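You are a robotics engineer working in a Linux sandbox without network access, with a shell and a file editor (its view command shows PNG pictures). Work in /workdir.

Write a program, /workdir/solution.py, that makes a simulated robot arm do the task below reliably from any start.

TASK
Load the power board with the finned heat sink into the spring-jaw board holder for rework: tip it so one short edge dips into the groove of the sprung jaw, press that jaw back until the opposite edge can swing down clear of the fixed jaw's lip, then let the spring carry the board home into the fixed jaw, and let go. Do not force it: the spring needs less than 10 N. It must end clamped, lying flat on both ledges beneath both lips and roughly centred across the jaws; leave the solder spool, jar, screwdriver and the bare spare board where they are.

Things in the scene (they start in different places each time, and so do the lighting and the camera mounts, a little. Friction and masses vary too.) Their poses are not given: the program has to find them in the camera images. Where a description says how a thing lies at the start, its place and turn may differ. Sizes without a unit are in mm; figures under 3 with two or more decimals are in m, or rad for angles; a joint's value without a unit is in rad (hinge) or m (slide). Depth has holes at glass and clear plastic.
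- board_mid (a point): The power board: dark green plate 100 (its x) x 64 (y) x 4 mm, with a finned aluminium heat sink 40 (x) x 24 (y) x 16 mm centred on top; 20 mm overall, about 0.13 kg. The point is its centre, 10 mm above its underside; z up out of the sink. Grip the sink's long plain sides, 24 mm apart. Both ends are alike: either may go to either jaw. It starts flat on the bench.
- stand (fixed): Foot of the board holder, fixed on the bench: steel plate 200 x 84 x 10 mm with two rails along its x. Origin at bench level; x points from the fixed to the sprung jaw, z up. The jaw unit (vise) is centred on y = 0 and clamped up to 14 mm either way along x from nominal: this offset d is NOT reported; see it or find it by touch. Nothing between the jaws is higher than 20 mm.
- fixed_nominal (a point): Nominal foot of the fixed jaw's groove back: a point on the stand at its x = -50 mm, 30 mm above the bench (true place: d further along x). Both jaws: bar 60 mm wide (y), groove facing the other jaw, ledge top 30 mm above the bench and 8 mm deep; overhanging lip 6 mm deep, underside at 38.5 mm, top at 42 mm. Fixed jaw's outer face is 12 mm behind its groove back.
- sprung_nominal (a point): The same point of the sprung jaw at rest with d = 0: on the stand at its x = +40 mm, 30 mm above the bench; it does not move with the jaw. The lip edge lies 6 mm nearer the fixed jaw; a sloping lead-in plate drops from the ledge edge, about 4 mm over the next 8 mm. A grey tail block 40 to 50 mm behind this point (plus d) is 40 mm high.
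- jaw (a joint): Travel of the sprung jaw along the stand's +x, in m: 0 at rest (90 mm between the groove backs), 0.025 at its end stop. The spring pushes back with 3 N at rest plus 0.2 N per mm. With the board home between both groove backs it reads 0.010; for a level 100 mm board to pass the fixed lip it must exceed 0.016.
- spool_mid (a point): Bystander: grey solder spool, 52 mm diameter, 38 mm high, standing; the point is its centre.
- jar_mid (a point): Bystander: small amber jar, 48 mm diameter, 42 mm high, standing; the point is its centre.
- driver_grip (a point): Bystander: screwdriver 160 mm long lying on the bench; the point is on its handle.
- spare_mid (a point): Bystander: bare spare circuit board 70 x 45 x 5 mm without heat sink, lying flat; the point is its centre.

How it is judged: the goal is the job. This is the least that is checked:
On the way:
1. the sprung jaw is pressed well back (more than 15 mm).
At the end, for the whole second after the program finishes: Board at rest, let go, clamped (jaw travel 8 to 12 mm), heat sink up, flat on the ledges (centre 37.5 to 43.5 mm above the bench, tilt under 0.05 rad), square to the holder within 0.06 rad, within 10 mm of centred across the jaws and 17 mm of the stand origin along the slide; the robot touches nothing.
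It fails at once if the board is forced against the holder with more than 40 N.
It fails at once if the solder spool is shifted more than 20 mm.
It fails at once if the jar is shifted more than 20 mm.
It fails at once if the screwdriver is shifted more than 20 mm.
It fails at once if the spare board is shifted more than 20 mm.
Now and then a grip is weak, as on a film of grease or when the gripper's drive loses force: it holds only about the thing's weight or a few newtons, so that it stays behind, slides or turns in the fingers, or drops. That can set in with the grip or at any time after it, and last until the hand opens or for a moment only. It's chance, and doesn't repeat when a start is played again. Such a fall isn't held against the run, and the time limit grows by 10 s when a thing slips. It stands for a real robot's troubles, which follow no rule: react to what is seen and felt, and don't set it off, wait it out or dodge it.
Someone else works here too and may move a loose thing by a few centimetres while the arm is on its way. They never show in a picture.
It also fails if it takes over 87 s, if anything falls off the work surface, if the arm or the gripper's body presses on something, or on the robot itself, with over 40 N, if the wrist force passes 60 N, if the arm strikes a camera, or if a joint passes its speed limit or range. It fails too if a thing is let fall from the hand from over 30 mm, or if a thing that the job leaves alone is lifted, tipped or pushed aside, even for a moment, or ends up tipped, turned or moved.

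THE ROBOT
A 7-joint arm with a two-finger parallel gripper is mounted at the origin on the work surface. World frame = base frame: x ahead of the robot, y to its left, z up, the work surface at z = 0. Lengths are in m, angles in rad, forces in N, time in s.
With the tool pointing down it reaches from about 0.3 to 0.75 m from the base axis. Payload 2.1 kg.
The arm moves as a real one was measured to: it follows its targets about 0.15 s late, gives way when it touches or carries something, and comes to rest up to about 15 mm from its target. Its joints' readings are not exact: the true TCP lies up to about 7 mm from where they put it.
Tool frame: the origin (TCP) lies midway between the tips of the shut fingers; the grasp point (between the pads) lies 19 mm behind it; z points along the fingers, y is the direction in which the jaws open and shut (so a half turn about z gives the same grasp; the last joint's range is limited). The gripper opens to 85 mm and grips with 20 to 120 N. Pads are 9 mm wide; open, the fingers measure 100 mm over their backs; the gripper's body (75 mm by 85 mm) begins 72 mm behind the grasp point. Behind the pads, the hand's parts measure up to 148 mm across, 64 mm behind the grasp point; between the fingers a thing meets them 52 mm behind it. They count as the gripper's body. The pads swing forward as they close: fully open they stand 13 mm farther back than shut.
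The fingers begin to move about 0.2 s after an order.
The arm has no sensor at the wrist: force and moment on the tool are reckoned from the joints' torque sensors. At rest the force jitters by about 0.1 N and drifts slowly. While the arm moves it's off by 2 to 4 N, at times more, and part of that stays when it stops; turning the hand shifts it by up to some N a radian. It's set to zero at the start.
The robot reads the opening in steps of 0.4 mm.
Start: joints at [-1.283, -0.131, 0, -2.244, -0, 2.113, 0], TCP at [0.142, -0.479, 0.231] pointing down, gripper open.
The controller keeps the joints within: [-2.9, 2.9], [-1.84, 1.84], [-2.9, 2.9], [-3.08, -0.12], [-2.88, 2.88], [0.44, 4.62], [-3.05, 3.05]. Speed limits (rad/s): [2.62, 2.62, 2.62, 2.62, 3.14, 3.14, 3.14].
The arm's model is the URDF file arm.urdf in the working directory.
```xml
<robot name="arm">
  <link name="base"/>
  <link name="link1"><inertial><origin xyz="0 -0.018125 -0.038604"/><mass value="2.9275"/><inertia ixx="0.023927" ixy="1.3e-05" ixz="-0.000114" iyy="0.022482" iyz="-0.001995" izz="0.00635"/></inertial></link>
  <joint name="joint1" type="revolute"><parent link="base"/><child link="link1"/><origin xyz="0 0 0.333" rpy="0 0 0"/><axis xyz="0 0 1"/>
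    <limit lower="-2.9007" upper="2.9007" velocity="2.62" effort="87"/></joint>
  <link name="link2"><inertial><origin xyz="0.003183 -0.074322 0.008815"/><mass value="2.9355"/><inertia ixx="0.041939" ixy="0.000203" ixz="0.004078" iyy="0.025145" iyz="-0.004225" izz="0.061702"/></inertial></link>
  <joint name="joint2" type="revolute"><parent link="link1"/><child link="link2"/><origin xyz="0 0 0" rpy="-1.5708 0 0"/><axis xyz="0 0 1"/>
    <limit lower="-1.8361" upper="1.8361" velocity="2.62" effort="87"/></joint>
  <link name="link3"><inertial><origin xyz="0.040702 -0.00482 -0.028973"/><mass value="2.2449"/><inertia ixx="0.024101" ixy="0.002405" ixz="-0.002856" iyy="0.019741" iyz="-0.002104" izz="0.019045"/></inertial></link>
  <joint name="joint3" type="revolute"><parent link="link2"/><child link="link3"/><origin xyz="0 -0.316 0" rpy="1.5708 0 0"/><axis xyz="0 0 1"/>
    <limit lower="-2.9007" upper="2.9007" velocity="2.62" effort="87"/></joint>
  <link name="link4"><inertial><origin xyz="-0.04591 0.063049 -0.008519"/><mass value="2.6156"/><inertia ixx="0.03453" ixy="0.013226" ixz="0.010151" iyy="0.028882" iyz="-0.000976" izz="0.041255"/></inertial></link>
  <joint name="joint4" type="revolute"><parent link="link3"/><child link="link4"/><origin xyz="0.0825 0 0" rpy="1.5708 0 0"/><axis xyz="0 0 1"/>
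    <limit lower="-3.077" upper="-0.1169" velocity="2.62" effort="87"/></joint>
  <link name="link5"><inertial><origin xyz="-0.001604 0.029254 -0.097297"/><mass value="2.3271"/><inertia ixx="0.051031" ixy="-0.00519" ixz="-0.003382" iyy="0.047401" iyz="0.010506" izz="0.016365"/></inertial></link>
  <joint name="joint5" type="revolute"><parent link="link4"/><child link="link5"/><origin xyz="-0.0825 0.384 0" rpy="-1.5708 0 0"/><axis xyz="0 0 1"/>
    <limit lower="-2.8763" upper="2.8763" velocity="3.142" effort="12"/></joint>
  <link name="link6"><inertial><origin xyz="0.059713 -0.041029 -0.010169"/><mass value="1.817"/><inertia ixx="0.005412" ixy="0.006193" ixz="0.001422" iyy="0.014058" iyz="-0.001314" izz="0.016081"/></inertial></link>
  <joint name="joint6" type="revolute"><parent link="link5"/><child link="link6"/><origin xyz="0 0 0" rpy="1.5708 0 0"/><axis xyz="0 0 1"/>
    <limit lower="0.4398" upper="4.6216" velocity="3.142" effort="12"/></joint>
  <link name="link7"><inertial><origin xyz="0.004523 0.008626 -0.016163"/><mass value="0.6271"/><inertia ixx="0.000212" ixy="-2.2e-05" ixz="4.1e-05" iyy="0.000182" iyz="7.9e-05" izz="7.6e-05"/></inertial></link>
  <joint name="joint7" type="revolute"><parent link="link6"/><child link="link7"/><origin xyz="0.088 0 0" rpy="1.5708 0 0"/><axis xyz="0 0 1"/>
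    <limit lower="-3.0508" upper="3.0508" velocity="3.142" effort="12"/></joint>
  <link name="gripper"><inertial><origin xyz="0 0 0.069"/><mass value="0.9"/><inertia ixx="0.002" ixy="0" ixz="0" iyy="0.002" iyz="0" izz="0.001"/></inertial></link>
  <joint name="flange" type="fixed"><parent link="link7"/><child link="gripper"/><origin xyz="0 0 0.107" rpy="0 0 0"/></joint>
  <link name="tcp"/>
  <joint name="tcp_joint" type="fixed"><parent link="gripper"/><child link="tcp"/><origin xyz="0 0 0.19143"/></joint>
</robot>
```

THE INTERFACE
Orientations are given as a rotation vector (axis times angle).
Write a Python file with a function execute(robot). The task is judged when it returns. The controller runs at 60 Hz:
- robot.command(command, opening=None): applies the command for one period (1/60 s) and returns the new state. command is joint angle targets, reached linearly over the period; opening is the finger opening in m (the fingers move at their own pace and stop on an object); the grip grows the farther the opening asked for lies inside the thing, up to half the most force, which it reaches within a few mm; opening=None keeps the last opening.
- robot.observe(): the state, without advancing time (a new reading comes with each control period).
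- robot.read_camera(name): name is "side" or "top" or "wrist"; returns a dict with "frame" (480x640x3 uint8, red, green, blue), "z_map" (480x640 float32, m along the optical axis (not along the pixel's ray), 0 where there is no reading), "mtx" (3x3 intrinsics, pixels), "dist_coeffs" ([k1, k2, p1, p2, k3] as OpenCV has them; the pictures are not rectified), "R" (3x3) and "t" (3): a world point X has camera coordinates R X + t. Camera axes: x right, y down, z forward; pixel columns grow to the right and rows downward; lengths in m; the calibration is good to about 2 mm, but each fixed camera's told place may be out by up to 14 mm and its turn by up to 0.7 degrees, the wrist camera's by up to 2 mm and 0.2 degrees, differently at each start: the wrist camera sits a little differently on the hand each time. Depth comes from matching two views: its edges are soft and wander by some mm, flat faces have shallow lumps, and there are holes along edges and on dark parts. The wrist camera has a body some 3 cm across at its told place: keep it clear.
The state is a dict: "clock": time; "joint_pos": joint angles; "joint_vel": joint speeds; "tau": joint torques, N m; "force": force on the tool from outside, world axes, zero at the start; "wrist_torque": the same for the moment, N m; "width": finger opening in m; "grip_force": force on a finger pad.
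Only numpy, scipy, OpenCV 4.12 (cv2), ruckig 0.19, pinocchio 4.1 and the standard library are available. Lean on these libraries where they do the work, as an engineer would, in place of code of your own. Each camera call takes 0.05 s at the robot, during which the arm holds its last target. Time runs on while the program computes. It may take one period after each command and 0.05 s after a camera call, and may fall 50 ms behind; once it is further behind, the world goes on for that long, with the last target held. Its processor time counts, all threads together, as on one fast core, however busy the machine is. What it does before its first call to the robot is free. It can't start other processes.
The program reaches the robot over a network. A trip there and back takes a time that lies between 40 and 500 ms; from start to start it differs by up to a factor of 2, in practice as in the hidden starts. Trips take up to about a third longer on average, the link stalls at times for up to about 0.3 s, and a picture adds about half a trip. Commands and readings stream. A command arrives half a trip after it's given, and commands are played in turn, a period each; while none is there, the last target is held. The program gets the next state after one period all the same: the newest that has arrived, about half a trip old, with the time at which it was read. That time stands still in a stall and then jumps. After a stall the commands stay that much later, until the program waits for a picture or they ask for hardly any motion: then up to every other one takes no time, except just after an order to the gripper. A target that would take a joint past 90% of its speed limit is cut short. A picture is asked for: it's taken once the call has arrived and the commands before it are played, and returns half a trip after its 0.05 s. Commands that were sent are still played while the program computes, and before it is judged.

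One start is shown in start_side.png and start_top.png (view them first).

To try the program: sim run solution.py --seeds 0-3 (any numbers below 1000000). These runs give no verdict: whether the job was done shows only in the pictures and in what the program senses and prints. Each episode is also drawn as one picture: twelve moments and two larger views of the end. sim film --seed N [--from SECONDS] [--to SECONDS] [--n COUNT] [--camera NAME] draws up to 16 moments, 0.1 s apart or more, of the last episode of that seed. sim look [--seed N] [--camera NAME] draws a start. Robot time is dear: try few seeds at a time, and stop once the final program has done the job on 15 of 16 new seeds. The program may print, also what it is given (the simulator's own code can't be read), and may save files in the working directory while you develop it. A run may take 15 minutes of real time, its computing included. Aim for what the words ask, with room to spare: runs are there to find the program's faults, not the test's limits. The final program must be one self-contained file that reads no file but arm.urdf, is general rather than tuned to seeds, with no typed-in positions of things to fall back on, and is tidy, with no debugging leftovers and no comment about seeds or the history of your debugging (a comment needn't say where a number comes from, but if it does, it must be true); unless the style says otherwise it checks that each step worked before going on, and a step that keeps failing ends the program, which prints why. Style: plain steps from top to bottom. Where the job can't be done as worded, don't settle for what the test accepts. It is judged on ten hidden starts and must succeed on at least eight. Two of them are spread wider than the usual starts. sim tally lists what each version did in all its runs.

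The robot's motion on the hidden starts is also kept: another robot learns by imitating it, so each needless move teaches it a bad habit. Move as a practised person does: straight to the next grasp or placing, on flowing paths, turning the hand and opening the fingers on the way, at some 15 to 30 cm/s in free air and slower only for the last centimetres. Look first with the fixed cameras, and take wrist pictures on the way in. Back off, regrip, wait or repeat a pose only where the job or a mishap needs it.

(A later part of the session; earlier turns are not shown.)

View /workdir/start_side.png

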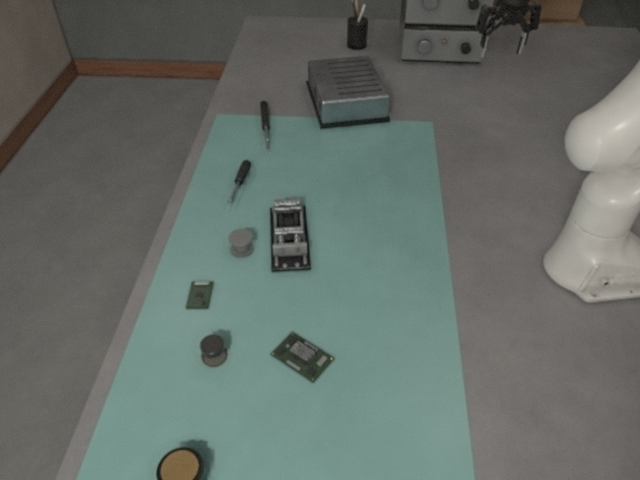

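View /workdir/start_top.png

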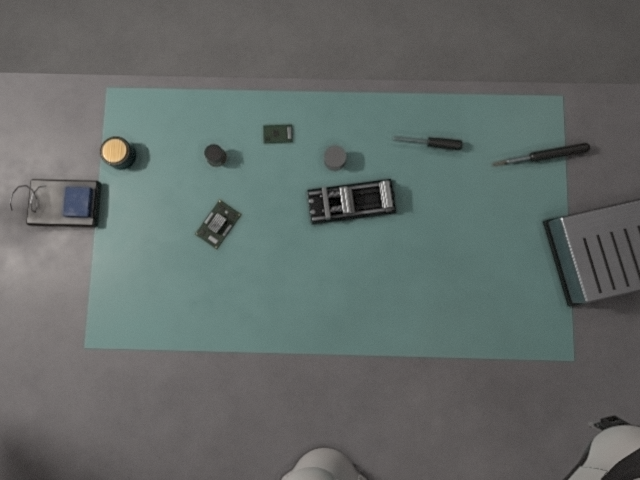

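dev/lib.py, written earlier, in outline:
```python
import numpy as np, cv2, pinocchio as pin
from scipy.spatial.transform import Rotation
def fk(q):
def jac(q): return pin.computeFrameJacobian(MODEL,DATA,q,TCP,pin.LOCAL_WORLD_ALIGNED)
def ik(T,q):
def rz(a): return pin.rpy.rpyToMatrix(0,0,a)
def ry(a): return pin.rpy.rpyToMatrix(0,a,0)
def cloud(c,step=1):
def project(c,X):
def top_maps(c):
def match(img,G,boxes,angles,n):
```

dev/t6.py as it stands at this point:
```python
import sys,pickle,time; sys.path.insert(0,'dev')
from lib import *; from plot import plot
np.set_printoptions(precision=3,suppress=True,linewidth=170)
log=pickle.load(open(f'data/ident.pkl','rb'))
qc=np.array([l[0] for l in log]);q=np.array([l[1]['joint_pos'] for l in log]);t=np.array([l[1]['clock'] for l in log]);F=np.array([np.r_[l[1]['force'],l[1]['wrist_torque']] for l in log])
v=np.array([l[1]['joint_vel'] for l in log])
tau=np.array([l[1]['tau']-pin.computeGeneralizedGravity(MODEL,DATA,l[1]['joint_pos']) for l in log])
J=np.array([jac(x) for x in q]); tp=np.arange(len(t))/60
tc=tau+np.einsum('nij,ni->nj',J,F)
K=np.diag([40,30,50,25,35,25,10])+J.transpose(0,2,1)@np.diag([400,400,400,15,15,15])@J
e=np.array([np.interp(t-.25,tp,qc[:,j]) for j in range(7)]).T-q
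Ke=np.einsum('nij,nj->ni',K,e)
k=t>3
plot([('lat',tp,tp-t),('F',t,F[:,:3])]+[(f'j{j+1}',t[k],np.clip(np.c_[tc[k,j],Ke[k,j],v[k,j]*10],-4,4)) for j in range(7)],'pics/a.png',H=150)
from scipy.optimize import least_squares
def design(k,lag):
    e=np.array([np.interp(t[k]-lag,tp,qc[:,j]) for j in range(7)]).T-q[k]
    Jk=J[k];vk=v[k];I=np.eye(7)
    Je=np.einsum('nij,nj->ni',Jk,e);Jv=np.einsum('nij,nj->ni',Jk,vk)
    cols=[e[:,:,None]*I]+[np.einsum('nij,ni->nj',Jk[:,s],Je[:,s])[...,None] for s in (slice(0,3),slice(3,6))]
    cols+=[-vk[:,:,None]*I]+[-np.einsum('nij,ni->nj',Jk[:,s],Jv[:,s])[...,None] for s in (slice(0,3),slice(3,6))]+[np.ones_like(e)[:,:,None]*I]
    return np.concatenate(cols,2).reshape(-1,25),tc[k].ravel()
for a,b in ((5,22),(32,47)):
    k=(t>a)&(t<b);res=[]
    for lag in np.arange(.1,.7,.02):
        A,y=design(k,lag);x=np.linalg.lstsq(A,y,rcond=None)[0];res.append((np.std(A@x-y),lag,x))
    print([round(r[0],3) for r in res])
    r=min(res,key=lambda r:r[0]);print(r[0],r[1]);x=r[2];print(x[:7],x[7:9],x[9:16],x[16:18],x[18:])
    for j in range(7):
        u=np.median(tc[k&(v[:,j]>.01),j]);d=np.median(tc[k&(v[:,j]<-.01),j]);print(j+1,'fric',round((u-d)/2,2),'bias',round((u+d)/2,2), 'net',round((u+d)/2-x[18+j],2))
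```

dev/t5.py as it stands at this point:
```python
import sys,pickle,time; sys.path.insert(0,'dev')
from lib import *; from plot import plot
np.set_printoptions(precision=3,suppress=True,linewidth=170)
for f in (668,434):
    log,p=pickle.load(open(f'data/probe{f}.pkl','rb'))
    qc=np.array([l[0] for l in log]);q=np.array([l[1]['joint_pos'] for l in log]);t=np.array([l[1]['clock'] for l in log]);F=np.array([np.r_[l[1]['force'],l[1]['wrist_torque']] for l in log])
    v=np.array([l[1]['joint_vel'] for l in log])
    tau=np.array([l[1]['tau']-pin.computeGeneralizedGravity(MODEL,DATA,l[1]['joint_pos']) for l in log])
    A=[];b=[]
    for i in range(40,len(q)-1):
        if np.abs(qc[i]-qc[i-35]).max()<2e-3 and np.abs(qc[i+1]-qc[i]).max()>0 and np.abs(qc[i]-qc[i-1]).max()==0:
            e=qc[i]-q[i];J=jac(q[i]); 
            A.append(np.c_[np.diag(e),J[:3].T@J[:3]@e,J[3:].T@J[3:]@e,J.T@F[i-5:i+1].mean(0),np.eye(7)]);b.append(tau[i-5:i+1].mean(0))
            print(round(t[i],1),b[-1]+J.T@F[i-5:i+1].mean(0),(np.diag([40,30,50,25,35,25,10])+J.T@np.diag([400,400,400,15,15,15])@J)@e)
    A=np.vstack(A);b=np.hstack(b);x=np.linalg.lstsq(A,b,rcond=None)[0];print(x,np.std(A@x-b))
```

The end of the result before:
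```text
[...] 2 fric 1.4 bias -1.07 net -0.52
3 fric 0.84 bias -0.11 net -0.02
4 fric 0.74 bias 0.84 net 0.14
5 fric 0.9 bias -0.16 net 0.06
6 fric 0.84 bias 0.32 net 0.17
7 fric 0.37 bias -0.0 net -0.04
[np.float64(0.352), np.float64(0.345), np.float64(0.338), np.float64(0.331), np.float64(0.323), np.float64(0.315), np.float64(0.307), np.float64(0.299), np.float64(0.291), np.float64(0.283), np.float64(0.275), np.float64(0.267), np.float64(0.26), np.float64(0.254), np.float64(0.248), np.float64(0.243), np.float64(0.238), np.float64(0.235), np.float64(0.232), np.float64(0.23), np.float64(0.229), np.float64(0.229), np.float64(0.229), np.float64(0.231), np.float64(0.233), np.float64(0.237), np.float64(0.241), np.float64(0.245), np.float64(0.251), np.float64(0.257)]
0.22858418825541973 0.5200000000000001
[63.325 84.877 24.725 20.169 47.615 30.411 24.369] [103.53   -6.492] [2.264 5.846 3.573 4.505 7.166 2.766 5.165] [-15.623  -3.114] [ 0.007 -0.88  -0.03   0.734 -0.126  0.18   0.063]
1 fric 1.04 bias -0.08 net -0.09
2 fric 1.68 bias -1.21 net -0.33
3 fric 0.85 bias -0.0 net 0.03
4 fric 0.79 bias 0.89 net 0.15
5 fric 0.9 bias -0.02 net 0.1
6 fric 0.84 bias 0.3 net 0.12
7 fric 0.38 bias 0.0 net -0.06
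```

```bash
cd /workdir; sed -i "s/^def design/FL=MODEL.getFrameId('gripper');J=np.array([pin.computeFrameJacobian(MODEL,DATA,x,FL,pin.LOCAL_WORLD_ALIGNED) for x in q])\ndef design/; s/for a,b in ((5,22),(32,47))/for a,b in ((6,17),(32,47))/; /print(\[round/d" dev/t6.py; python3 dev/t6.py; sed -i 's/e=qc\[i\]-q\[i\];J=jac(q\[i\]); /e=qc[i]-q[i];J0=jac(q[i]);J=pin.computeFrameJacobian(MODEL,DATA,q[i],MODEL.getFrameId("gripper"),pin.LOCAL_WORLD_ALIGNED)/; s/J.T@F/J0.T@F/g' dev/t5.py; python3 dev/t5.py
```

```text
0.09583103932846926 0.44000000000000006
[40.771 29.218 50.122 27.938 33.72  22.731 10.877] [694.177  12.615] [5.651 6.621 6.341 5.113 1.886 0.127 1.235] [22.736  1.249] [-0.009 -0.061  0.048  0.068 -0.216  0.043  0.037]
1 fric 0.99 bias -0.24 net -0.23
2 fric 1.35 bias -1.1 net -1.04
3 fric 0.82 bias -0.1 net -0.15
4 fric 0.77 bias 0.86 net 0.79
5 fric 0.89 bias -0.18 net 0.04
6 fric 0.84 bias 0.32 net 0.28
7 fric 0.37 bias 0.0 net -0.04
0.10266867548648319 0.54
[39.813 25.017 50.955 29.941 32.899 20.77  10.771] [733.71   14.526] [ 5.135  5.421  5.675  6.547  2.154 -1.891  1.612] [21.029  1.306] [-0.004 -0.037 -0.048 -0.001 -0.094  0.016  0.043]
1 fric 1.04 bias -0.08 net -0.08
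2 fric 1.68 bias -1.21 net -1.17
3 fric 0.85 bias -0.0 net 0.04
4 fric 0.79 bias 0.89 net 0.89
5 fric 0.9 bias -0.02 net 0.07
6 fric 0.84 bias 0.3 net 0.28
7 fric 0.38 bias 0.0 net -0.04
4.0 [ 0.524 -0.26  -1.141  2.316 -0.384  1.678  0.37 ] [ 0.473  0.331 -1.048  1.19   0.028  0.756  0.361]
6.3 [ 0.773 -0.756 -0.799  2.289 -1.108  0.337  0.382] [ 0.526  0.276 -1.005  1.169 -0.951 -0.749  0.351]
9.9 [ 0.697 -3.22  -0.969  0.618 -0.169  1.719  0.369] [ 0.519 -1.968 -0.715 -0.02   0.873  1.255  0.347]
12.0 [ 0.547 -1.392 -1.167  1.485  0.042  1.908  0.374] [ 0.427 -0.526 -0.794  0.548  0.841  1.144  0.336]
14.7 [ 0.513 -3.089 -1.097  1.413  0.131 -0.054  0.383] [ 0.423 -1.532 -0.802  0.459  0.843 -0.564  0.335]
16.9 [ 0.563 -0.081 -1.056  1.105  0.174  1.77   0.38 ] [ 0.427  0.161 -0.797  0.476  0.844  1.152  0.336]
19.2 [ 0.924  0.11  -0.901  2.004 -0.035  1.217  0.404] [ 0.661  0.462 -0.617  1.073  0.838  0.553  0.336]
21.4 [-0.811 -2.63  -0.936  0.689 -0.18   1.634 -0.366] [-0.428 -1.487 -0.095 -0.012  0.594  1.017 -0.407]
23.6 [-0.88   0.096 -1.027  1.96  -0.161  0.243 -0.346] [-0.514  0.582 -0.166  1.031  0.591 -0.404 -0.407]
[ 31.738  14.338  51.223  26.436  18.522  22.473   6.989 871.542  18.688  -0.838   0.614  -0.278   0.253   0.099  -0.31    0.329   0.024] 0.07906320759971326
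4.0 [ 0.581 -1.569 -1.113  0.118  0.479  1.239  0.353] [ 0.602 -1.207 -1.163  0.02   0.166  1.143  0.333]
6.2 [ 0.373 -0.141 -1.034  0.281 -0.551  1.174  0.345] [ 0.38  -0.418 -0.984  0.425 -0.929  1.241  0.358]
9.9 [ 0.673  0.908 -0.668  0.983  1.031 -0.977  0.361] [ 0.463  0.563 -0.937  1.096  0.939 -0.692  0.383]
12.0 [ 0.594 -0.149 -0.824  0.712  0.801  0.712  0.398] [ 0.548 -0.49  -0.833  0.855  0.869  1.116  0.334]
14.9 [ 0.646 -2.09  -0.627  0.529  1.021 -0.999  0.364] [ 0.55  -1.518 -0.832  0.531  0.87  -0.564  0.333]
17.1 [ 0.655  1.114 -0.708 -0.049  0.97   0.618  0.365] [ 0.556  0.2   -0.829  0.488  0.871  1.153  0.333]
19.3 [ 0.87   1.264 -0.632  0.909  0.782  0.177  0.383] [ 0.646  0.479 -0.76   1.121  0.867  0.554  0.336]
21.4 [-0.794 -1.332 -0.493 -0.401  0.626  0.49  -0.366] [-0.43  -1.347 -0.112  0.003  0.657  1.    -0.408]
23.6 [-0.888  1.039 -0.401  1.07   0.799 -0.928 -0.381] [-0.489  0.645 -0.16   1.089  0.654 -0.637 -0.405]
[ 36.186  41.116  55.62   20.289  27.906  27.639  10.747 719.277  13.536  -0.759  -0.063   0.279  -0.004  -0.157   0.159  -0.246   0.015] 0.10146798409398854
```

```bash
cd /workdir; cat > dev/t7.py <<'E'
import sys,pickle,time; sys.path.insert(0,'dev')
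from lib import *
np.set_printoptions(precision=2,suppress=True,linewidth=170)
for i in range(8):
    d=pickle.load(open(f'data/start{i}.pkl','rb'));c=d['top'];b,h=coarse(c)
    def col(x,y):
        uv=project(c,np.r_[b[1],0.004]+rz(b[2])@[x,y,0]).round().astype(int);return c['frame'][uv[1]-1:uv[1]+2,uv[0]-1:uv[0]+2].reshape(-1,3).mean(0)
    m=col(0,.06);g=col(.02,.02);w=d['wrist']['frame'][50:100,600:630].reshape(-1,3).mean(0)
    print(m,m/m[1],g,g/g[1],w/w[1])
ims=[]
for f in (668,434):
    log,p=pickle.load(open(f'data/probe{f}.pkl','rb'));b,h=coarse(p['top'])
    I=cv2.GaussianBlur(p['b2']['frame'].astype(np.float32),(0,0),1);print('board',I[330,345],I[200,350],I[100,100])
    for n in ('h1','h2'):
        c=p[n];X=cloud(c);ok=(c['z_map']>0)
        S=X[ok&(abs(X[...,2])<.009)][::7];A=np.c_[S[:,:2],np.ones(len(S))];k=np.ones(len(S),bool)
        for tol in (.004,.002,.0015):
            pl=np.linalg.lstsq(A[k],S[k,2],rcond=None)[0];k=abs(A@pl-S[:,2])<tol
        H=(X[...,2]-X[...,:2]@pl[:2]-pl[2]).astype(np.float32);H[~ok]=0
        gx,gy=np.meshgrid(np.arange(-.1,.12,.00025),np.arange(-.06,.06,.00025))
        G=np.dstack([gx,gy,0*gx])@rz(h[2]).T+np.r_[h[1],0];G[...,2]=G[...,:2]@pl[:2]+pl[2]+.042
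        uv=project(c,G).astype(np.float32)
        z=cv2.applyColorMap(np.clip((cv2.remap(H,uv,None,1)-.024)/.022*255,0,255).astype(np.uint8),cv2.COLORMAP_TURBO)
        if n=='h2' or f==668: ims.append(np.hstack([cv2.remap(c['frame'],uv,None,1)[...,::-1],z]))
cv2.imwrite('pics/a.png',np.vstack(ims))
E
python3 dev/t7.py
```

View /workdir/pics/a.png

```text
[125.44 155.11 150.89] [0.81 1.   0.97] [65.33 70.56 59.89] [0.93 1.   0.85] [0.76 1.   0.97]
[118.22 146.11 140.67] [0.81 1.   0.96] [65.78 71.89 61.89] [0.91 1.   0.86] [0.81 1.   0.97]
[114.11 139.11 135.67] [0.82 1.   0.98] [57.33 61.22 53.44] [0.94 1.   0.87] [0.77 1.   0.97]
[119.22 146.33 142.22] [0.81 1.   0.97] [78.44 81.56 73.78] [0.96 1.   0.9 ] [0.77 1.   0.97]
[111.22 136.78 132.44] [0.81 1.   0.97] [55.11 61.22 51.22] [0.9  1.   0.84] [0.77 1.   0.97]
[103.89 131.33 128.22] [0.79 1.   0.98] [52.   58.22 49.78] [0.89 1.   0.85] [0.78 1.   0.96]
[104.67 130.67 126.67] [0.8  1.   0.97] [55.89 62.   54.33] [0.9  1.   0.88] [0.78 1.   0.96]
[118.56 146.56 144.56] [0.81 1.   0.99] [57.22 63.56 54.78] [0.9  1.   0.86] [0.75 1.   0.97]
board [31.2  37.22 28.2 ] [53.77 65.54 50.9 ] [112.42 142.88 138.61]
board [60.37 81.11 78.68] [52.71 71.91 68.86] [106.5  138.44 135.11]
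```

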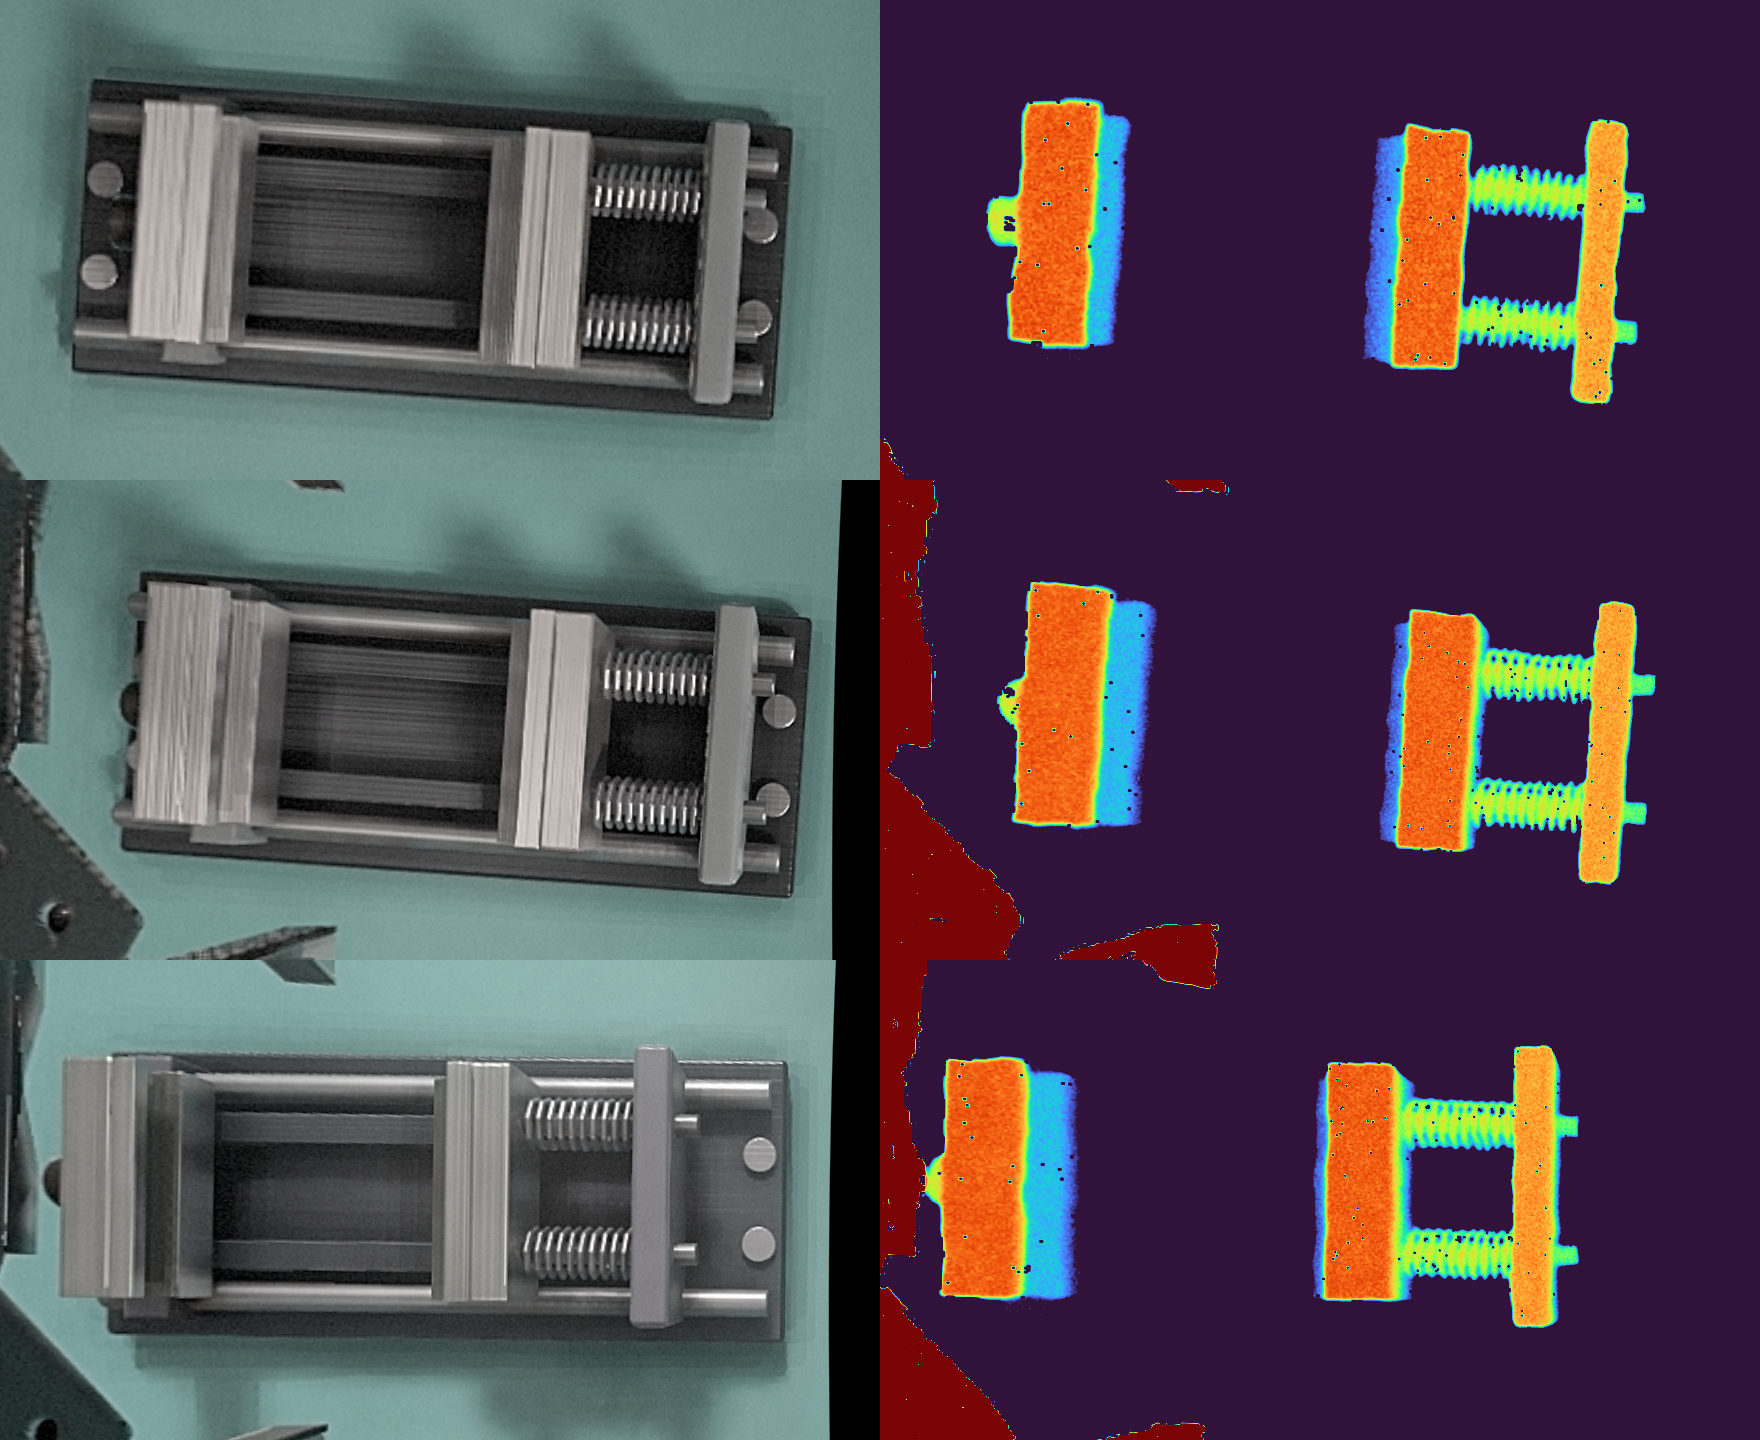

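```bash
cd /workdir; cat > solution.py <<'E'
"""Load the power board into the spring-jaw holder.

Frames (metres, radians):
  hand    origin at the TCP, x towards the wrist camera, z from the fingertips to the wrist
  board   origin in the middle of the plate's top face, x along its length, z out of the sink
  holder  the stand's frame moved along with the jaw unit, x from the fixed to the sprung jaw
The board's front edge is the one on the camera's side; it goes into the sprung jaw.
"""
import cv2
import numpy as np
import pinocchio as pin
from scipy.optimize import least_squares

cv2.setNumThreads(1)

# Board and holder. A box is (x from, x to, width).
PLATE, SINK = (-0.050, 0.050, 0.064), (-0.020, 0.020, 0.024)
PLATE_THICKNESS, SINK_HEIGHT, BOARD_WEIGHT = 0.004, 0.016, 1.3
FIXED_JAW, SPRUNG_JAW, TAIL = (-0.062, -0.044, 0.060), (0.034, 0.050, 0.060), (0.080, 0.090, 0.070)
GROOVE_X, LEDGE_Z, JAW_TOP_Z = 0.040, 0.030, 0.042
SPRING_PRELOAD, SPRING_RATE = 3.0, 200.0
HOME_TRAVEL, PRESS_TRAVEL = 0.010, 0.021

# How the job is done.
DIP_TILT = 0.26
GRASP_HEIGHT = 0.003                  # fingertips above the plate
LOOK_HEIGHT = 0.085                   # fingertips above the plate for a picture of the loose board
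OPEN, SHUT = 0.048, 0.014
FAST, NEAR, SLOW = 0.28, 0.12, 0.035  # m/s
FORCE_LIMIT = 22.0
ATTEMPTS = 5

# The arm's controller, fitted to its measured motion: joint springs and dampers, a Cartesian
# spring and damper at the flange, and dry friction about a steady offset torque.
RATE = 60
JOINT_K, FLANGE_K = np.diag([40, 30, 50, 25, 35, 25, 10.0]), np.diag([750, 750, 750, 15, 15, 15.0])
JOINT_D, FLANGE_D = np.diag([4, 6, 5, 5, 3, 2, 1.0]), np.diag([37, 37, 37, 2, 2, 2.0])
FRICTION = np.array([0.90, 1.40, 0.80, 0.72, 0.85, 0.82, 0.36])
OFFSET_TORQUE = np.array([-0.10, -1.10, 0.0, 0.85, 0.0, 0.30, 0.0])

MODEL = pin.buildModelFromUrdf("arm.urdf")
DATA = MODEL.createData()
TCP, FLANGE = MODEL.getFrameId("tcp"), MODEL.getFrameId("gripper")


class Mishap(Exception):
    """A step went wrong in a way that a fresh grip can put right."""


class GiveUp(Exception):
    """The job cannot be finished."""


# ---------------------------------------------------------------- geometry

def pose(x=0.0, y=0.0, z=0.0, roll=0.0, pitch=0.0, yaw=0.0):
    return pin.SE3(pin.rpy.rpyToMatrix(roll, pitch, yaw), np.array([x, y, z], float))


def angles(frame):
    """Roll, pitch and yaw."""
    return pin.rpy.matrixToRpy(frame.rotation)


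def hand_yaw(frame):
    """Yaw, unwrapped so that the last joint's stop lies at both ends of its range."""
    bearing = np.arctan2(frame.translation[1], frame.translation[0])
    return bearing + (angles(frame)[2] - bearing) % (2 * np.pi)


def board_at(holder, edge_x, edge_z, tilt):
    """Board pose with its lower front edge at the given place in the holder, front end down."""
    return holder * pose(edge_x, 0, edge_z, pitch=tilt) * pose(-PLATE[1], 0, PLATE_THICKNESS)


def edge_heights(holder, board):
    """x and z of the board's lower front edge and z of its lower rear edge, in the holder."""
    front, rear = ((holder.inverse() * board).act(np.array([x, 0, -PLATE_THICKNESS]))
                   for x in (PLATE[1], PLATE[0]))
    return front[0], front[2], rear[2]


def facing(board, frame):
    """The board's frame, turned end for end if need be to point the way the other frame does."""
    return board if board.rotation[:, 0] @ frame.rotation[:, 0] > 0 else board * pose(yaw=np.pi)


def hand_pose(q):
    pin.framesForwardKinematics(MODEL, DATA, q)
    return DATA.oMf[TCP] * pose(pitch=np.pi)


def jacobian(q, frame=TCP):
    return pin.computeFrameJacobian(MODEL, DATA, q, frame, pin.LOCAL_WORLD_ALIGNED)


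def solve_joints(hand, q):
    """Newton's method from q, with the third joint left where it is."""
    free = [0, 1, 3, 4, 5, 6]
    q = q.copy()
    for _ in range(20):
        now = hand_pose(q)
        error = np.r_[hand.translation - now.translation, pin.log3(hand.rotation @ now.rotation.T)]
        if np.abs(error).max() < 1e-5:
            if np.all(q > MODEL.lowerPositionLimit + 0.05) and np.all(q < MODEL.upperPositionLimit - 0.05):
                return q
            break
        q[free] += np.linalg.solve(jacobian(q)[:, free], error)
    raise GiveUp(f"the hand cannot reach {hand.translation.round(3)}")


# ---------------------------------------------------------------- vision

def fit_plane(points, tolerances):
    """Frame on the plane that most of the points lie in, z upwards."""
    near = np.ones(len(points), bool)
    for tolerance in tolerances:
        centre = points[near].mean(0)
        normal = np.linalg.eigh(np.cov(points[near].T))[1][:, 0]
        offset = (points - centre) @ normal
        near = np.abs(offset - np.median(offset)) < max(tolerance, np.std(offset[near]))
    turn = pin.Quaternion.FromTwoVectors(np.array([0, 0, 1.0]), normal * np.sign(normal[2]))
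    return pin.SE3(turn.matrix(), centre)


def grid(reach_x, reach_y, step):
    nx, ny = round(reach_x / step), round(reach_y / step)
    return np.meshgrid(np.arange(-nx, nx + 1) * step, np.arange(-ny, ny + 1) * step)


def seen_from(x, y, x0, y0, yaw):
    c, s = np.cos(yaw), np.sin(yaw)
    return c * (x - x0) + s * (y - y0), c * (y - y0) - s * (x - x0)


def cover(x, y, box, blur=0.002):
    """1 inside the box and 0 outside, with a soft edge."""
    inside = np.minimum(np.minimum(x - box[0], box[1] - x), box[2] / 2 - np.abs(y))
    return np.clip(0.5 + inside / blur, 0, 1)


def search(image, x, y, draw, reach, yaws, method):
    """Best score and (x, y, yaw) of the pattern draw(x, y) in an image sampled on the grid x, y."""
    u, v = grid(*reach, x[0, 1] - x[0, 0])
    best = -np.inf, None
    for yaw in yaws:
        pattern = draw(*seen_from(u, v, 0, 0, yaw)).astype(np.float32)
        _, score, _, (col, row) = cv2.minMaxLoc(cv2.matchTemplate(image.astype(np.float32), pattern, method))
        if score > best[0]:
            cell = row + u.shape[0] // 2, col + u.shape[1] // 2
            best = score, (x[cell], y[cell], yaw)
    return best


class View:
    """One colour and depth picture."""
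    STEP = 4

    def __init__(self, picture):
        self.camera = pin.SE3(np.array(picture["R"]), np.array(picture["t"])).inverse()
        self.matrix, self.distortion = np.array(picture["mtx"]), np.array(picture["dist_coeffs"])
        self.depth = np.where(picture["z_map"] > 0, picture["z_map"], np.nan).astype(np.float32)
        red, green, blue = cv2.split(cv2.GaussianBlur(picture["frame"].astype(np.float32), (0, 0), 1.0))
        tint = (green - blue) / (green + 10)
        self.green = np.clip((tint - np.median(tint[::8, ::8])) / 0.12, 0, 1) * (green > red)
        depth = self.depth[::self.STEP, ::self.STEP]
        pixels = np.dstack(np.indices(depth.shape)[::-1]).astype(float) * self.STEP
        rays = cv2.undistortPoints(pixels.reshape(-1, 1, 2), self.matrix, self.distortion)
        self.cloud = np.dstack([rays.reshape(pixels.shape), np.ones(depth.shape)]) * depth[..., None]

    def points(self):
        return self.cloud @ self.camera.rotation.T + self.camera.translation

    def bench(self):
        points = self.points().reshape(-1, 3)
        points = points[np.abs(points[:, 2]) < 0.025]
        if len(points) < 500:
            raise GiveUp("the bench is not in view")
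        return fit_plane(points, (0.004, 0.003, 0.002, 0.002, 0.002))

    def sample(self, frame, x, y, z):
        """Height in the frame, and greenness, of what is seen along the rays through (x, y, z)."""
        to_camera = self.camera.inverse() * frame
        p = np.dstack([x, y, np.full_like(x, z)]) @ to_camera.rotation.T + to_camera.translation
        flat = p[..., :2] / p[..., 2:]
        flat *= 1 + self.distortion[0] * (flat ** 2).sum(-1, keepdims=True)
        pixels = (flat * np.diag(self.matrix)[:2] + self.matrix[:2, 2]).astype(np.float32)
        depth = cv2.remap(self.depth, pixels, None, cv2.INTER_NEAREST, borderValue=np.nan)
        eye = to_camera.inverse().translation[2]
        return eye + (z - eye) * depth / p[..., 2], cv2.remap(self.green, pixels, None, cv2.INTER_LINEAR)


def survey(view):
    """Rough poses of the board and the holder from the top camera."""
    eye = pose(*view.camera.translation)
    view.camera = eye * pin.SE3(view.bench().rotation.T, np.zeros(3)) * eye.inverse() * view.camera
    area = pose(0.53, 0, view.bench().translation[2])  # the middle of the arm's reach
    x, y = grid(0.36, 0.56, 0.003)
    height, green = view.sample(area, x, y, 0.015)

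    def board_tint(u, v):
        return cover(u, v, PLATE) - cover(u, v, SINK)

    def holder_height(u, v):
        tops = sum(cover(u, v, box) for box in (FIXED_JAW, SPRUNG_JAW, TAIL))
        return 0.012 * cover(u, v, (-0.085, 0.115, 0.084)) + 0.030 * tops

    found = []
    for name, image, draw, reach, turn in (
            ("board", green, board_tint, 0.072, np.pi),
            ("holder", np.nan_to_num(height).clip(0, 0.06), holder_height, 0.12, 2 * np.pi)):
        image = image + 1e-3 * np.sin(3000 * x * y)
        score, (px, py, yaw) = search(image, x, y, draw, (reach, reach), np.arange(0, turn, 0.08),
                                      cv2.TM_CCOEFF_NORMED)
        if score < 0.45:
            raise GiveUp(f"the top camera does not show the {name}")
        found.append(pose(px + area.translation[0], py, 0, yaw=yaw))
    return found[0] * pose(z=PLATE_THICKNESS), found[1]


def board_layers(view, frame, x, y):
    """Where plate and sink are seen in a frame on the plate: 1 yes, 0 no, NaN hidden."""
    height, green = view.sample(frame, x, y, 0.0)
    covered = cv2.dilate((height > 0.003).astype(np.uint8), np.ones((3, 3))) > 0
    plate = np.where(covered | np.isnan(height), np.nan, green)
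    height, _ = view.sample(frame, x, y, SINK_HEIGHT)
    sink = np.clip((np.nan_to_num(height) - 0.011) / 0.003, 0, 1)
    sink = cv2.morphologyEx(sink, cv2.MORPH_CLOSE, np.ones((5, 5)))
    return plate, np.where(height < SINK_HEIGHT + 0.004, sink, np.nan)


def find_board(view):
    """Full pose of the board in a wrist picture, or None: a green plane with the sink on it."""
    points = view.points()
    mask = ((view.green[::view.STEP, ::view.STEP] > 0.6) & ~np.isnan(points[..., 2])).astype(np.uint8)
    count, labels = cv2.connectedComponents(cv2.dilate(mask, np.ones((3, 3))))
    patches = sorted((points[(labels == k) & (mask > 0)] for k in range(1, count)), key=len, reverse=True)
    for patch in patches[:3]:
        if len(patch) < 100:
            break
        frame = fit_plane(patch, (0.003, 0.002, 0.0015, 0.0015))
        x, y = grid(0.100, 0.100, 0.0015)
        plate, sink = (np.nan_to_num(2 * layer - 1) for layer in board_layers(view, frame, x, y))
        _, (px, py, yaw) = search(plate + 3 * (sink > 0), x, y,
                                  lambda u, v: cover(u, v, PLATE) + cover(u, v, SINK),
                                  (0.060, 0.060), np.arange(0, np.pi, 0.06), cv2.TM_CCORR)
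        frame = frame * pose(px, py, yaw=yaw)

        x, y = grid(0.056, 0.038, 0.0006)
        layers = []
        for layer, box in zip(board_layers(view, frame, x, y), (PLATE, SINK)):
            rim = ~np.isnan(layer) & (np.abs(cover(x, y, box, 0.010) - 0.5) < 0.5)
            layers.append((x[rim], y[rim], layer[rim], box))
        if min(len(layer[0]) for layer in layers) < 500:
            continue
        fit = least_squares(lambda p: np.concatenate([cover(*seen_from(u, v, *p), box) - seen
                                                      for u, v, seen, box in layers]),
                            np.zeros(3), x_scale=(1, 1, 20), ftol=1e-4)
        frame = frame * pose(fit.x[0], fit.x[1], yaw=fit.x[2])

        plate, sink = board_layers(view, frame, x, y)
        on_sink, on_plate = cover(x, y, SINK) == 1, cover(x, y, PLATE) == 1
        if np.mean(sink[on_sink] > 0.5) > 0.5 and np.mean(plate[on_plate] > 0.5) > 0.25:
            return frame
    return None


def jaw_tops(view, holder, x, y):
    """Where the holder's top faces are seen: 1 yes, 0 no, NaN hidden."""
    height, green = view.sample(holder, x, y, JAW_TOP_Z - 0.001)
    hidden = cv2.dilate((height > JAW_TOP_Z + 0.004).astype(np.uint8), np.ones((3, 3))) > 0
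    return np.where(hidden, np.nan, np.clip((height - 0.037) / 0.002, 0, 1) * (green < 0.6)), height


def find_holder(view, guess, at_rest):
    """Pose of the holder and travel of the jaw in a wrist picture, or None."""
    bench = view.bench()
    local = bench.inverse() * guess
    holder = bench * pose(*local.translation[:2], yaw=angles(local)[2])

    def tops(u, v, travel=0.0):
        return cover(u - travel, v, SPRUNG_JAW) + cover(u, v, TAIL)

    travel = 0.0
    if at_rest:
        middle = 0.062
        x, y = grid(0.070, 0.075, 0.001)
        image = np.nan_to_num(2 * jaw_tops(view, holder, x + middle, y)[0] - 1)
        _, (px, py, yaw) = search(image, x, y, lambda u, v: tops(u + middle, v), (0.036, 0.044),
                                  np.arange(-0.18, 0.181, 0.03), cv2.TM_CCORR)
        holder = holder * pose(px + middle, py, yaw=yaw) * pose(-middle)
    x, y = grid(0.036, 0.042, 0.0006)
    x = x + 0.062
    seen, height = jaw_tops(view, holder, x, y)
    if not at_rest:
        travel = max(np.arange(0, 0.026, 0.001),
                     key=lambda t: np.nansum((2 * seen - 1) * cover(x - t, y, SPRUNG_JAW)))

    # The lip's own edge is left out, since the board may lie against it.
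    use = ~np.isnan(seen) & (x - travel > SPRUNG_JAW[0] + 0.004)
    on_jaw = use & (cover(x - travel, y, SPRUNG_JAW, 0.005) == 1) & (seen == 1)
    if on_jaw.sum() < 800:
        return None
    fit = least_squares(lambda p: tops(*seen_from(x[use], y[use], *p[:3]), 0 if at_rest else p[3]) - seen[use],
                        [0, 0, 0, travel], x_scale=(1, 1, 20, 1), ftol=1e-4)
    rise = np.median(height[on_jaw]) - JAW_TOP_Z
    return holder * pose(fit.x[0], fit.x[1], rise, yaw=fit.x[2]), fit.x[3]


# ---------------------------------------------------------------- motion

class Arm:
    """Smooth hand paths, with the arm's friction and the expected load fed forward."""

    def __init__(self, robot):
        self.robot = robot
        self.state = robot.observe()
        self.q = np.array(self.state["joint_pos"])  # where the arm is meant to be
        self.drag = np.zeros(7)                     # each joint's direction of friction, -1 to 1
        self.push = np.zeros(3)                     # force that the hand is meant to exert
        self.opening = None
        self.held_at = None                         # hand pose when the sink was last felt

    def hand(self):
        return hand_pose(self.q)

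    def step(self, q, push):
        change = q - self.q
        self.drag = np.clip(self.drag + np.clip(change / 2e-4, -0.25, 0.25), -1, 1)
        flange = jacobian(q, FLANGE)
        torque = (FRICTION * self.drag + OFFSET_TORQUE + jacobian(q)[:3].T @ push
                  + (JOINT_D + flange.T @ FLANGE_D @ flange) @ change * RATE)
        target = q + np.linalg.solve(JOINT_K + flange.T @ FLANGE_K @ flange, torque)
        self.q, self.push = q, push
        self.state = self.robot.command(target, self.opening)

    def hold(self, seconds):
        for _ in range(round(seconds * RATE)):
            self.step(self.q, self.push)

    def move(self, *legs, ease=0.45):
        """Flow through legs of (hand pose, speed) or (hand pose, speed, push), rounding the corners."""
        def coordinates(hand, push):
            return np.r_[hand.translation, angles(hand)[:2], hand_yaw(hand), push]

        knots, times = [coordinates(self.hand(), self.push)], [0.0]
        for hand, speed, *push in legs:
            knots.append(coordinates(hand, push[0] if push else knots[-1][6:]))
            change = knots[-1] - knots[-2]
            length = max(np.linalg.norm(change[:3]), 0.17 * np.linalg.norm(change[3:6]), 1e-3)
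            times.append(times[-1] + length / speed)
        window = np.hanning(round(ease * RATE) + 2)[1:-1]
        clock = np.arange(1 - len(window), times[-1] * RATE + len(window)) / RATE
        path = np.array([np.convolve(np.interp(clock, times, column), window / window.sum(), "valid")
                         for column in np.array(knots).T]).T

        force_before = np.array(self.state["force"]) + self.push
        for point in path:
            previous = self.q
            self.step(solve_joints(pose(*point[:6]), self.q), point[6:])
            trouble = self.trouble(force_before)
            if trouble:
                change = self.q - previous
                for share in np.linspace(1, 0, 12):
                    self.step(self.q + share * change, self.push)
                raise Mishap(trouble)

    def trouble(self, force_before):
        if self.held_at is not None:
            if self.state["width"] < SINK[2] - 0.004:
                return "the board left the fingers"
            self.held_at = hand_pose(self.state["joint_pos"])
        if np.linalg.norm(self.state["force"] - force_before) > FORCE_LIMIT:
            return "the hand met too much resistance"
        return None

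    def look(self):
        """Take a wrist picture, and go on from where the arm really is."""
        self.hold(0.1)
        view = View(self.robot.read_camera("wrist"))
        self.state = self.robot.observe()
        self.q = np.array(self.state["joint_pos"])
        return view

    def let_go(self):
        self.opening, self.held_at = OPEN, None
        self.hold(0.3)
        self.move((self.hand(), SLOW, np.zeros(3)), ease=0.15)


# ---------------------------------------------------------------- the steps

def lift_force():
    return np.array([0, 0, BOARD_WEIGHT])


def jaw_force(holder, travel, down):
    """What the hand exerts to hold the jaw back and the board lightly on the ledge."""
    spring = 0.0 if travel is None else SPRING_PRELOAD + SPRING_RATE * travel
    return holder.rotation @ np.array([spring, 0, -down])


def in_groove(holder, board):
    """Whether the front edge lies in the sprung jaw's groove or on its lead-in."""
    local = holder.inverse() * board
    edge_x, edge_z, _ = edge_heights(holder, board)
    return (edge_x > 0.026 and abs(edge_z - LEDGE_Z) < 0.0045
            and abs(local.translation[1]) < 0.015 and abs(angles(local)[2]) < 0.2)


def clamp_faults(holder, travel, board):
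    """What keeps the board from counting as clamped."""
    local = holder.inverse() * facing(board, holder)
    _, front_z, rear_z = edge_heights(holder, facing(board, holder))
    roll, _, yaw = angles(local)
    checks = {"not between both groove backs": abs(travel - HOME_TRAVEL) < 0.002 and abs(local.translation[0]) < 0.003,
              "not flat on the ledges": max(front_z, rear_z) < LEDGE_Z + 0.002 and abs(roll) < 0.035
              and min(front_z, rear_z) > LEDGE_Z - 0.003,
              "not square": abs(yaw) < 0.04,
              "not centred": abs(local.translation[1]) < 0.007}
    return [fault for fault, passed in checks.items() if not passed]


def choose_end(board, holder):
    """The board's frame with the end to the front that needs the least turning of the hand."""
    def cost(frame):
        x, y, _ = frame.translation
        last_joint = np.pi + np.arctan2(y, x) - hand_yaw(frame)
        return abs(hand_yaw(frame) - hand_yaw(holder)) + 10 * (abs(last_joint) > 2.75)

    return min((board, board * pose(yaw=np.pi)), key=cost)


def look_for_board(arm, guess):
    """Bring the open hand over where the board should be and find it."""
    arm.opening = OPEN
    for height in (LOOK_HEIGHT, LOOK_HEIGHT + 0.12):
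        above = pose(*guess.translation + [0, 0, height], yaw=angles(guess)[2])
        here = arm.hand()
        clear = [(here * pose(z=0.04), NEAR)] if here.translation[2] < 0.06 else []
        arm.move(*clear, (above, FAST), ease=0.6)
        view = arm.look()
        board = find_board(view)
        if board is not None:
            return view, facing(board, above)
    raise GiveUp("the board is not to be seen lying heat sink up")


def grasp(arm, board):
    """Come down along the board's normal and grip the sink's long sides."""
    hand = board * pose(z=GRASP_HEIGHT)
    arm.move((hand * pose(z=0.035), 1.5 * NEAR), (hand * pose(z=0.012), NEAR), (hand, 2 * SLOW))
    arm.opening = SHUT
    for _ in range(round(2.0 * RATE)):
        arm.hold(1 / RATE)
        if arm.state["grip_force"] > 30 or arm.state["width"] < SINK[2] - 0.004:
            break
    if abs(arm.state["width"] - SINK[2]) > 0.003 or arm.state["grip_force"] < 20:
        width, force = arm.state["width"], arm.state["grip_force"]
        arm.let_go()
        raise Mishap(f"no firm grip on the sink ({1e3 * width:.0f} mm, {force:.0f} N)")
    arm.held_at = arm.hand()


def carry(arm, holder, board):
    """Lift the board clear and bring it over the holder, beginning to tip it."""
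    hand, grip = arm.hand(), pose(z=-GRASP_HEIGHT)
    legs = []
    slope = board.rotation[2, 0]
    if abs(slope) > 0.06:  # propped on something: draw its low end out from under any lip first
        hand = hand * pose(0.012 * np.sign(slope), 0, 0.001)
        legs.append((hand, SLOW, lift_force()))
    top = max(0.075, hand.translation[2] + 0.03)
    legs.append((pose(z=top - hand.translation[2]) * hand, 1.5 * NEAR, lift_force()))
    legs.append((board_at(holder, 0.028, 0.085, DIP_TILT / 2) * grip.inverse(), FAST))
    arm.move(*legs, ease=0.5)


def look_in_hand(arm, holder, at_rest):
    """Holder pose, jaw travel, board pose and the board's pose in the hand, from one picture."""
    view = arm.look()
    board, found = find_board(view), find_holder(view, holder, at_rest)
    if board is None or found is None:
        raise Mishap(f"the {'board' if board is None else 'sprung jaw'} is not to be seen")
    board = facing(board, arm.hand())
    return *found, board, arm.hand().inverse() * board


def check_grip(grip):
    roll, pitch, _ = angles(grip)
    x, y, z = grip.inverse().translation
    if abs(x) > 0.014 or abs(y) > 0.006 or z > 0.010 or abs(pitch) > 0.25 or abs(roll) > 0.15:
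        raise Mishap("the board has slipped in the fingers")


def press(arm, holder, board, grip):
    """Dip the front edge into the sprung jaw's groove and press the jaw back."""
    def leg(edge_x, edge_z, speed, push):
        return board_at(holder, edge_x, edge_z, DIP_TILT) * grip.inverse(), speed, push

    back = GROOVE_X - PLATE_THICKNESS * np.sin(DIP_TILT)
    if in_groove(holder, board):
        edge_x = edge_heights(holder, board)[0]
        legs = [leg(edge_x, LEDGE_Z, 2 * SLOW, jaw_force(holder, None, 0))]
    else:
        legs = [leg(0.021, 0.048, NEAR, lift_force()), leg(0.026, LEDGE_Z + 0.001, 1.5 * SLOW, lift_force()),
                leg(back - 0.002, LEDGE_Z, SLOW, jaw_force(holder, None, 0.5))]
        edge_x = back
    if edge_x <= back:
        legs.append(leg(back + 0.001, LEDGE_Z, SLOW, jaw_force(holder, 0.001, 0.5)))
    arm.move(*legs, leg(back + PRESS_TRAVEL, LEDGE_Z, SLOW, jaw_force(holder, PRESS_TRAVEL, 0.5)), ease=0.35)


def swing_home(arm, holder, grip):
    """Swing the rear edge down past the fixed lip and give way to the spring."""
    legs = []
    for travel, rear_z, spring, down, speed in (
            (PRESS_TRAVEL, JAW_TOP_Z + 0.006, True, 0.5, 1.5 * SLOW),
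            (PRESS_TRAVEL - 0.0005, JAW_TOP_Z - 0.004, True, 0.5, SLOW),
            (0.015, LEDGE_Z + 0.0025, True, 0.5, 0.7 * SLOW),
            (0.012, LEDGE_Z, True, 1.0, 0.5 * SLOW),
            (HOME_TRAVEL, LEDGE_Z - 0.001, False, 2.0, 0.3 * SLOW)):
        tilt = np.arcsin((rear_z - LEDGE_Z) / (2 * PLATE[1]))
        board = board_at(holder, GROOVE_X + travel - PLATE_THICKNESS * np.sin(tilt), LEDGE_Z, tilt)
        legs.append((board * grip.inverse(), speed, jaw_force(holder, travel if spring else None, down)))
    arm.move(*legs, ease=0.3)


def set_down(arm, holder):
    """After a mishap, rest the board with the spring relaxed and let go. Returns where to look."""
    if arm.held_at is None:
        return None
    view = arm.look()
    board = find_board(view)
    if arm.state["width"] < SINK[2] - 0.004:
        lost_at = arm.held_at
        arm.opening, arm.held_at = OPEN, None
        arm.move((arm.hand(), SLOW, np.zeros(3)), ease=0.1)
        return pose(*lost_at.translation[:2], 0.02, yaw=angles(arm.hand())[2]) if board is None else board
    if board is None:
        raise GiveUp("the board in the hand is not to be seen")
    board = facing(board, arm.hand())
    grip = arm.hand().inverse() * board
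    edge_x, edge_z, rear_z = edge_heights(holder, board)
    rest = np.zeros(3)
    if in_groove(holder, board):
        if edge_x > GROOVE_X + 0.001 and rear_z > LEDGE_Z + 0.004:  # let the spring out over the fixed lip
            arm.move((board_at(holder, edge_x, LEDGE_Z, 0.2) * grip.inverse(), 2 * SLOW),
                     (board_at(holder, GROOVE_X - 0.002, LEDGE_Z, 0.2) * grip.inverse(), SLOW, rest),
                     (board_at(holder, GROOVE_X - 0.002, LEDGE_Z, 0.14) * grip.inverse(), SLOW))
    elif min(edge_z, rear_z) > JAW_TOP_Z + 0.003:  # lay it across the tops of both jaws
        arm.move((board_at(holder, 0.045, JAW_TOP_Z + 0.015, 0) * grip.inverse(), NEAR),
                 (board_at(holder, 0.045, JAW_TOP_Z, 0) * grip.inverse(), SLOW, rest))
    board = arm.hand() * grip
    arm.let_go()
    return board


def load_board(arm):
    board, holder = survey(View(arm.robot.read_camera("top")))
    view, board = look_for_board(arm, choose_end(board, holder))

    for _ in range(ATTEMPTS):
        try:
            board = choose_end(board, holder)
            grasp(arm, board)

            resting_in_groove = in_groove(holder, board)
            if not resting_in_groove:
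                carry(arm, holder, board)
            holder, travel, board, grip = look_in_hand(arm, holder, at_rest=not resting_in_groove)
            check_grip(grip)

            press(arm, holder, board, grip)
            holder, travel, board, grip = look_in_hand(arm, holder, at_rest=False)
            check_grip(grip)
            if travel < 0.014 or not in_groove(holder, board):
                raise Mishap(f"the edge has not pressed the jaw back by its groove (travel {1e3 * travel:.1f} mm)")
            print(f"jaw pressed back {1e3 * travel:.1f} mm")

            swing_home(arm, holder, grip)
            holder, travel, board, grip = look_in_hand(arm, holder, at_rest=False)
            if abs(travel - HOME_TRAVEL) > 0.003 or edge_heights(holder, board)[2] > LEDGE_Z + 0.006:
                raise Mishap("the rear edge has not gone under the fixed lip")
            arm.let_go()
        except Mishap as mishap:
            print(f"{arm.state['clock']:.1f} s: {mishap}")
            board = set_down(arm, holder) or board

        view, board = look_for_board(arm, choose_end(board, holder))
        found = find_holder(view, holder, at_rest=False) if in_groove(holder, facing(board, holder)) else None
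        if found:
            holder, travel = found
            faults = clamp_faults(holder, travel, board)
            if not faults:
                print(f"done: board clamped, jaw travel {1e3 * travel:.1f} mm")
                return
            print("the board is " + ", ".join(faults))
    raise GiveUp(f"the board is not clamped after {ATTEMPTS} attempts")


def execute(robot):
    try:
        load_board(Arm(robot))
    except (GiveUp, Mishap) as reason:
        print(f"stopped: {reason}")
E
cat > dev/t8.py <<'E'
import sys,pickle,time; sys.path.insert(0,'.')
from solution import *
np.set_printoptions(precision=3,suppress=True,linewidth=170)
def S(T): return None if T is None else np.r_[T.translation*1e3,angles(T)]
for i in range(8):
    d=pickle.load(open(f'data/start{i}.pkl','rb'));t=time.time();b,h=survey(View(d['top']));print(S(b),S(h),time.time()-t)
for f in (668,434):
    log,p=pickle.load(open(f'data/probe{f}.pkl','rb'));b,h=survey(View(p['top']))
    for n in ('b1','b2'):
        t=time.time();v=View(p[n]);t1=time.time();print(S(find_board(v)),t1-t,time.time()-t1)
    for n in ('h1','h2'):
        t=time.time();H,tr=find_holder(View(p[n]),h,True);print(S(H),tr,time.time()-t);H,tr=find_holder(View(p[n]),H,False);print(S(H),tr)
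E
python3 dev/t8.py
```

```text
[566.  225.    4.    0.   -0.    0.8] [668.   -69.     0.     0.    -0.     1.12] 0.1778247356414795
[605.   204.     4.     0.    -0.     1.04] [437. -99.   0.   0.  -0.   2.] 0.16474652290344238
[599.   276.     4.     0.    -0.     0.56] [ 536.  -156.     0.     0.    -0.     1.2] 0.1557302474975586
[506.  213.    4.    0.   -0.    0.4] [ 569.   -144.      0.      0.     -0.      1.68] 0.16855502128601074
[584.   162.     4.     0.    -0.     2.64] [ 656.  -228.     0.     0.    -0.     1.2] 0.16528844833374023
[407.   237.     4.     0.    -0.     3.12] [ 530.   -222.      0.      0.     -0.      1.36] 0.16164684295654297
[566.   300.     4.     0.    -0.     0.72] [ 644.   -186.      0.      0.     -0.      1.44] 0.15865421295166016
[614.  147.    4.    0.   -0.    0.4] [431.   -42.     0.     0.    -0.     1.28] 0.1721804141998291
[559.122 226.686   7.389  -0.006  -0.01    0.876] 0.009970426559448242 0.06749081611633301
[558.305 227.356   7.405  -0.007  -0.008   0.876] 0.01327824592590332 0.06433486938476562
[667.029 -72.956   3.71   -0.013   0.004   1.168] 0.0 0.04664754867553711
[667.123 -73.173   3.729  -0.013   0.004   1.169] 0.00033291414934936655
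[667.318 -71.194   4.003  -0.008   0.002   1.172] 0.0 0.04487895965576172
[667.191 -71.326   4.01   -0.008   0.002   1.17 ] 0.0004356169510288526
[619.426 200.422   7.303  -0.014  -0.003   1.116] 0.004793882369995117 0.06000399589538574
[618.596 201.317   7.349  -0.014  -0.006   1.117] 0.004741668701171875 0.06080460548400879
[ 448.606 -108.122    2.353   -0.006    0.015    2.01 ] 0.0 0.0436556339263916
[ 448.731 -108.232    2.362   -0.006    0.015    2.011] 0.0003321980022893746
[ 448.296 -104.24     2.561   -0.003    0.01     2.015] 0.0 0.034089088439941406
[ 448.333 -104.31     2.556   -0.003    0.01     2.015] 0.0003011945038123122
```

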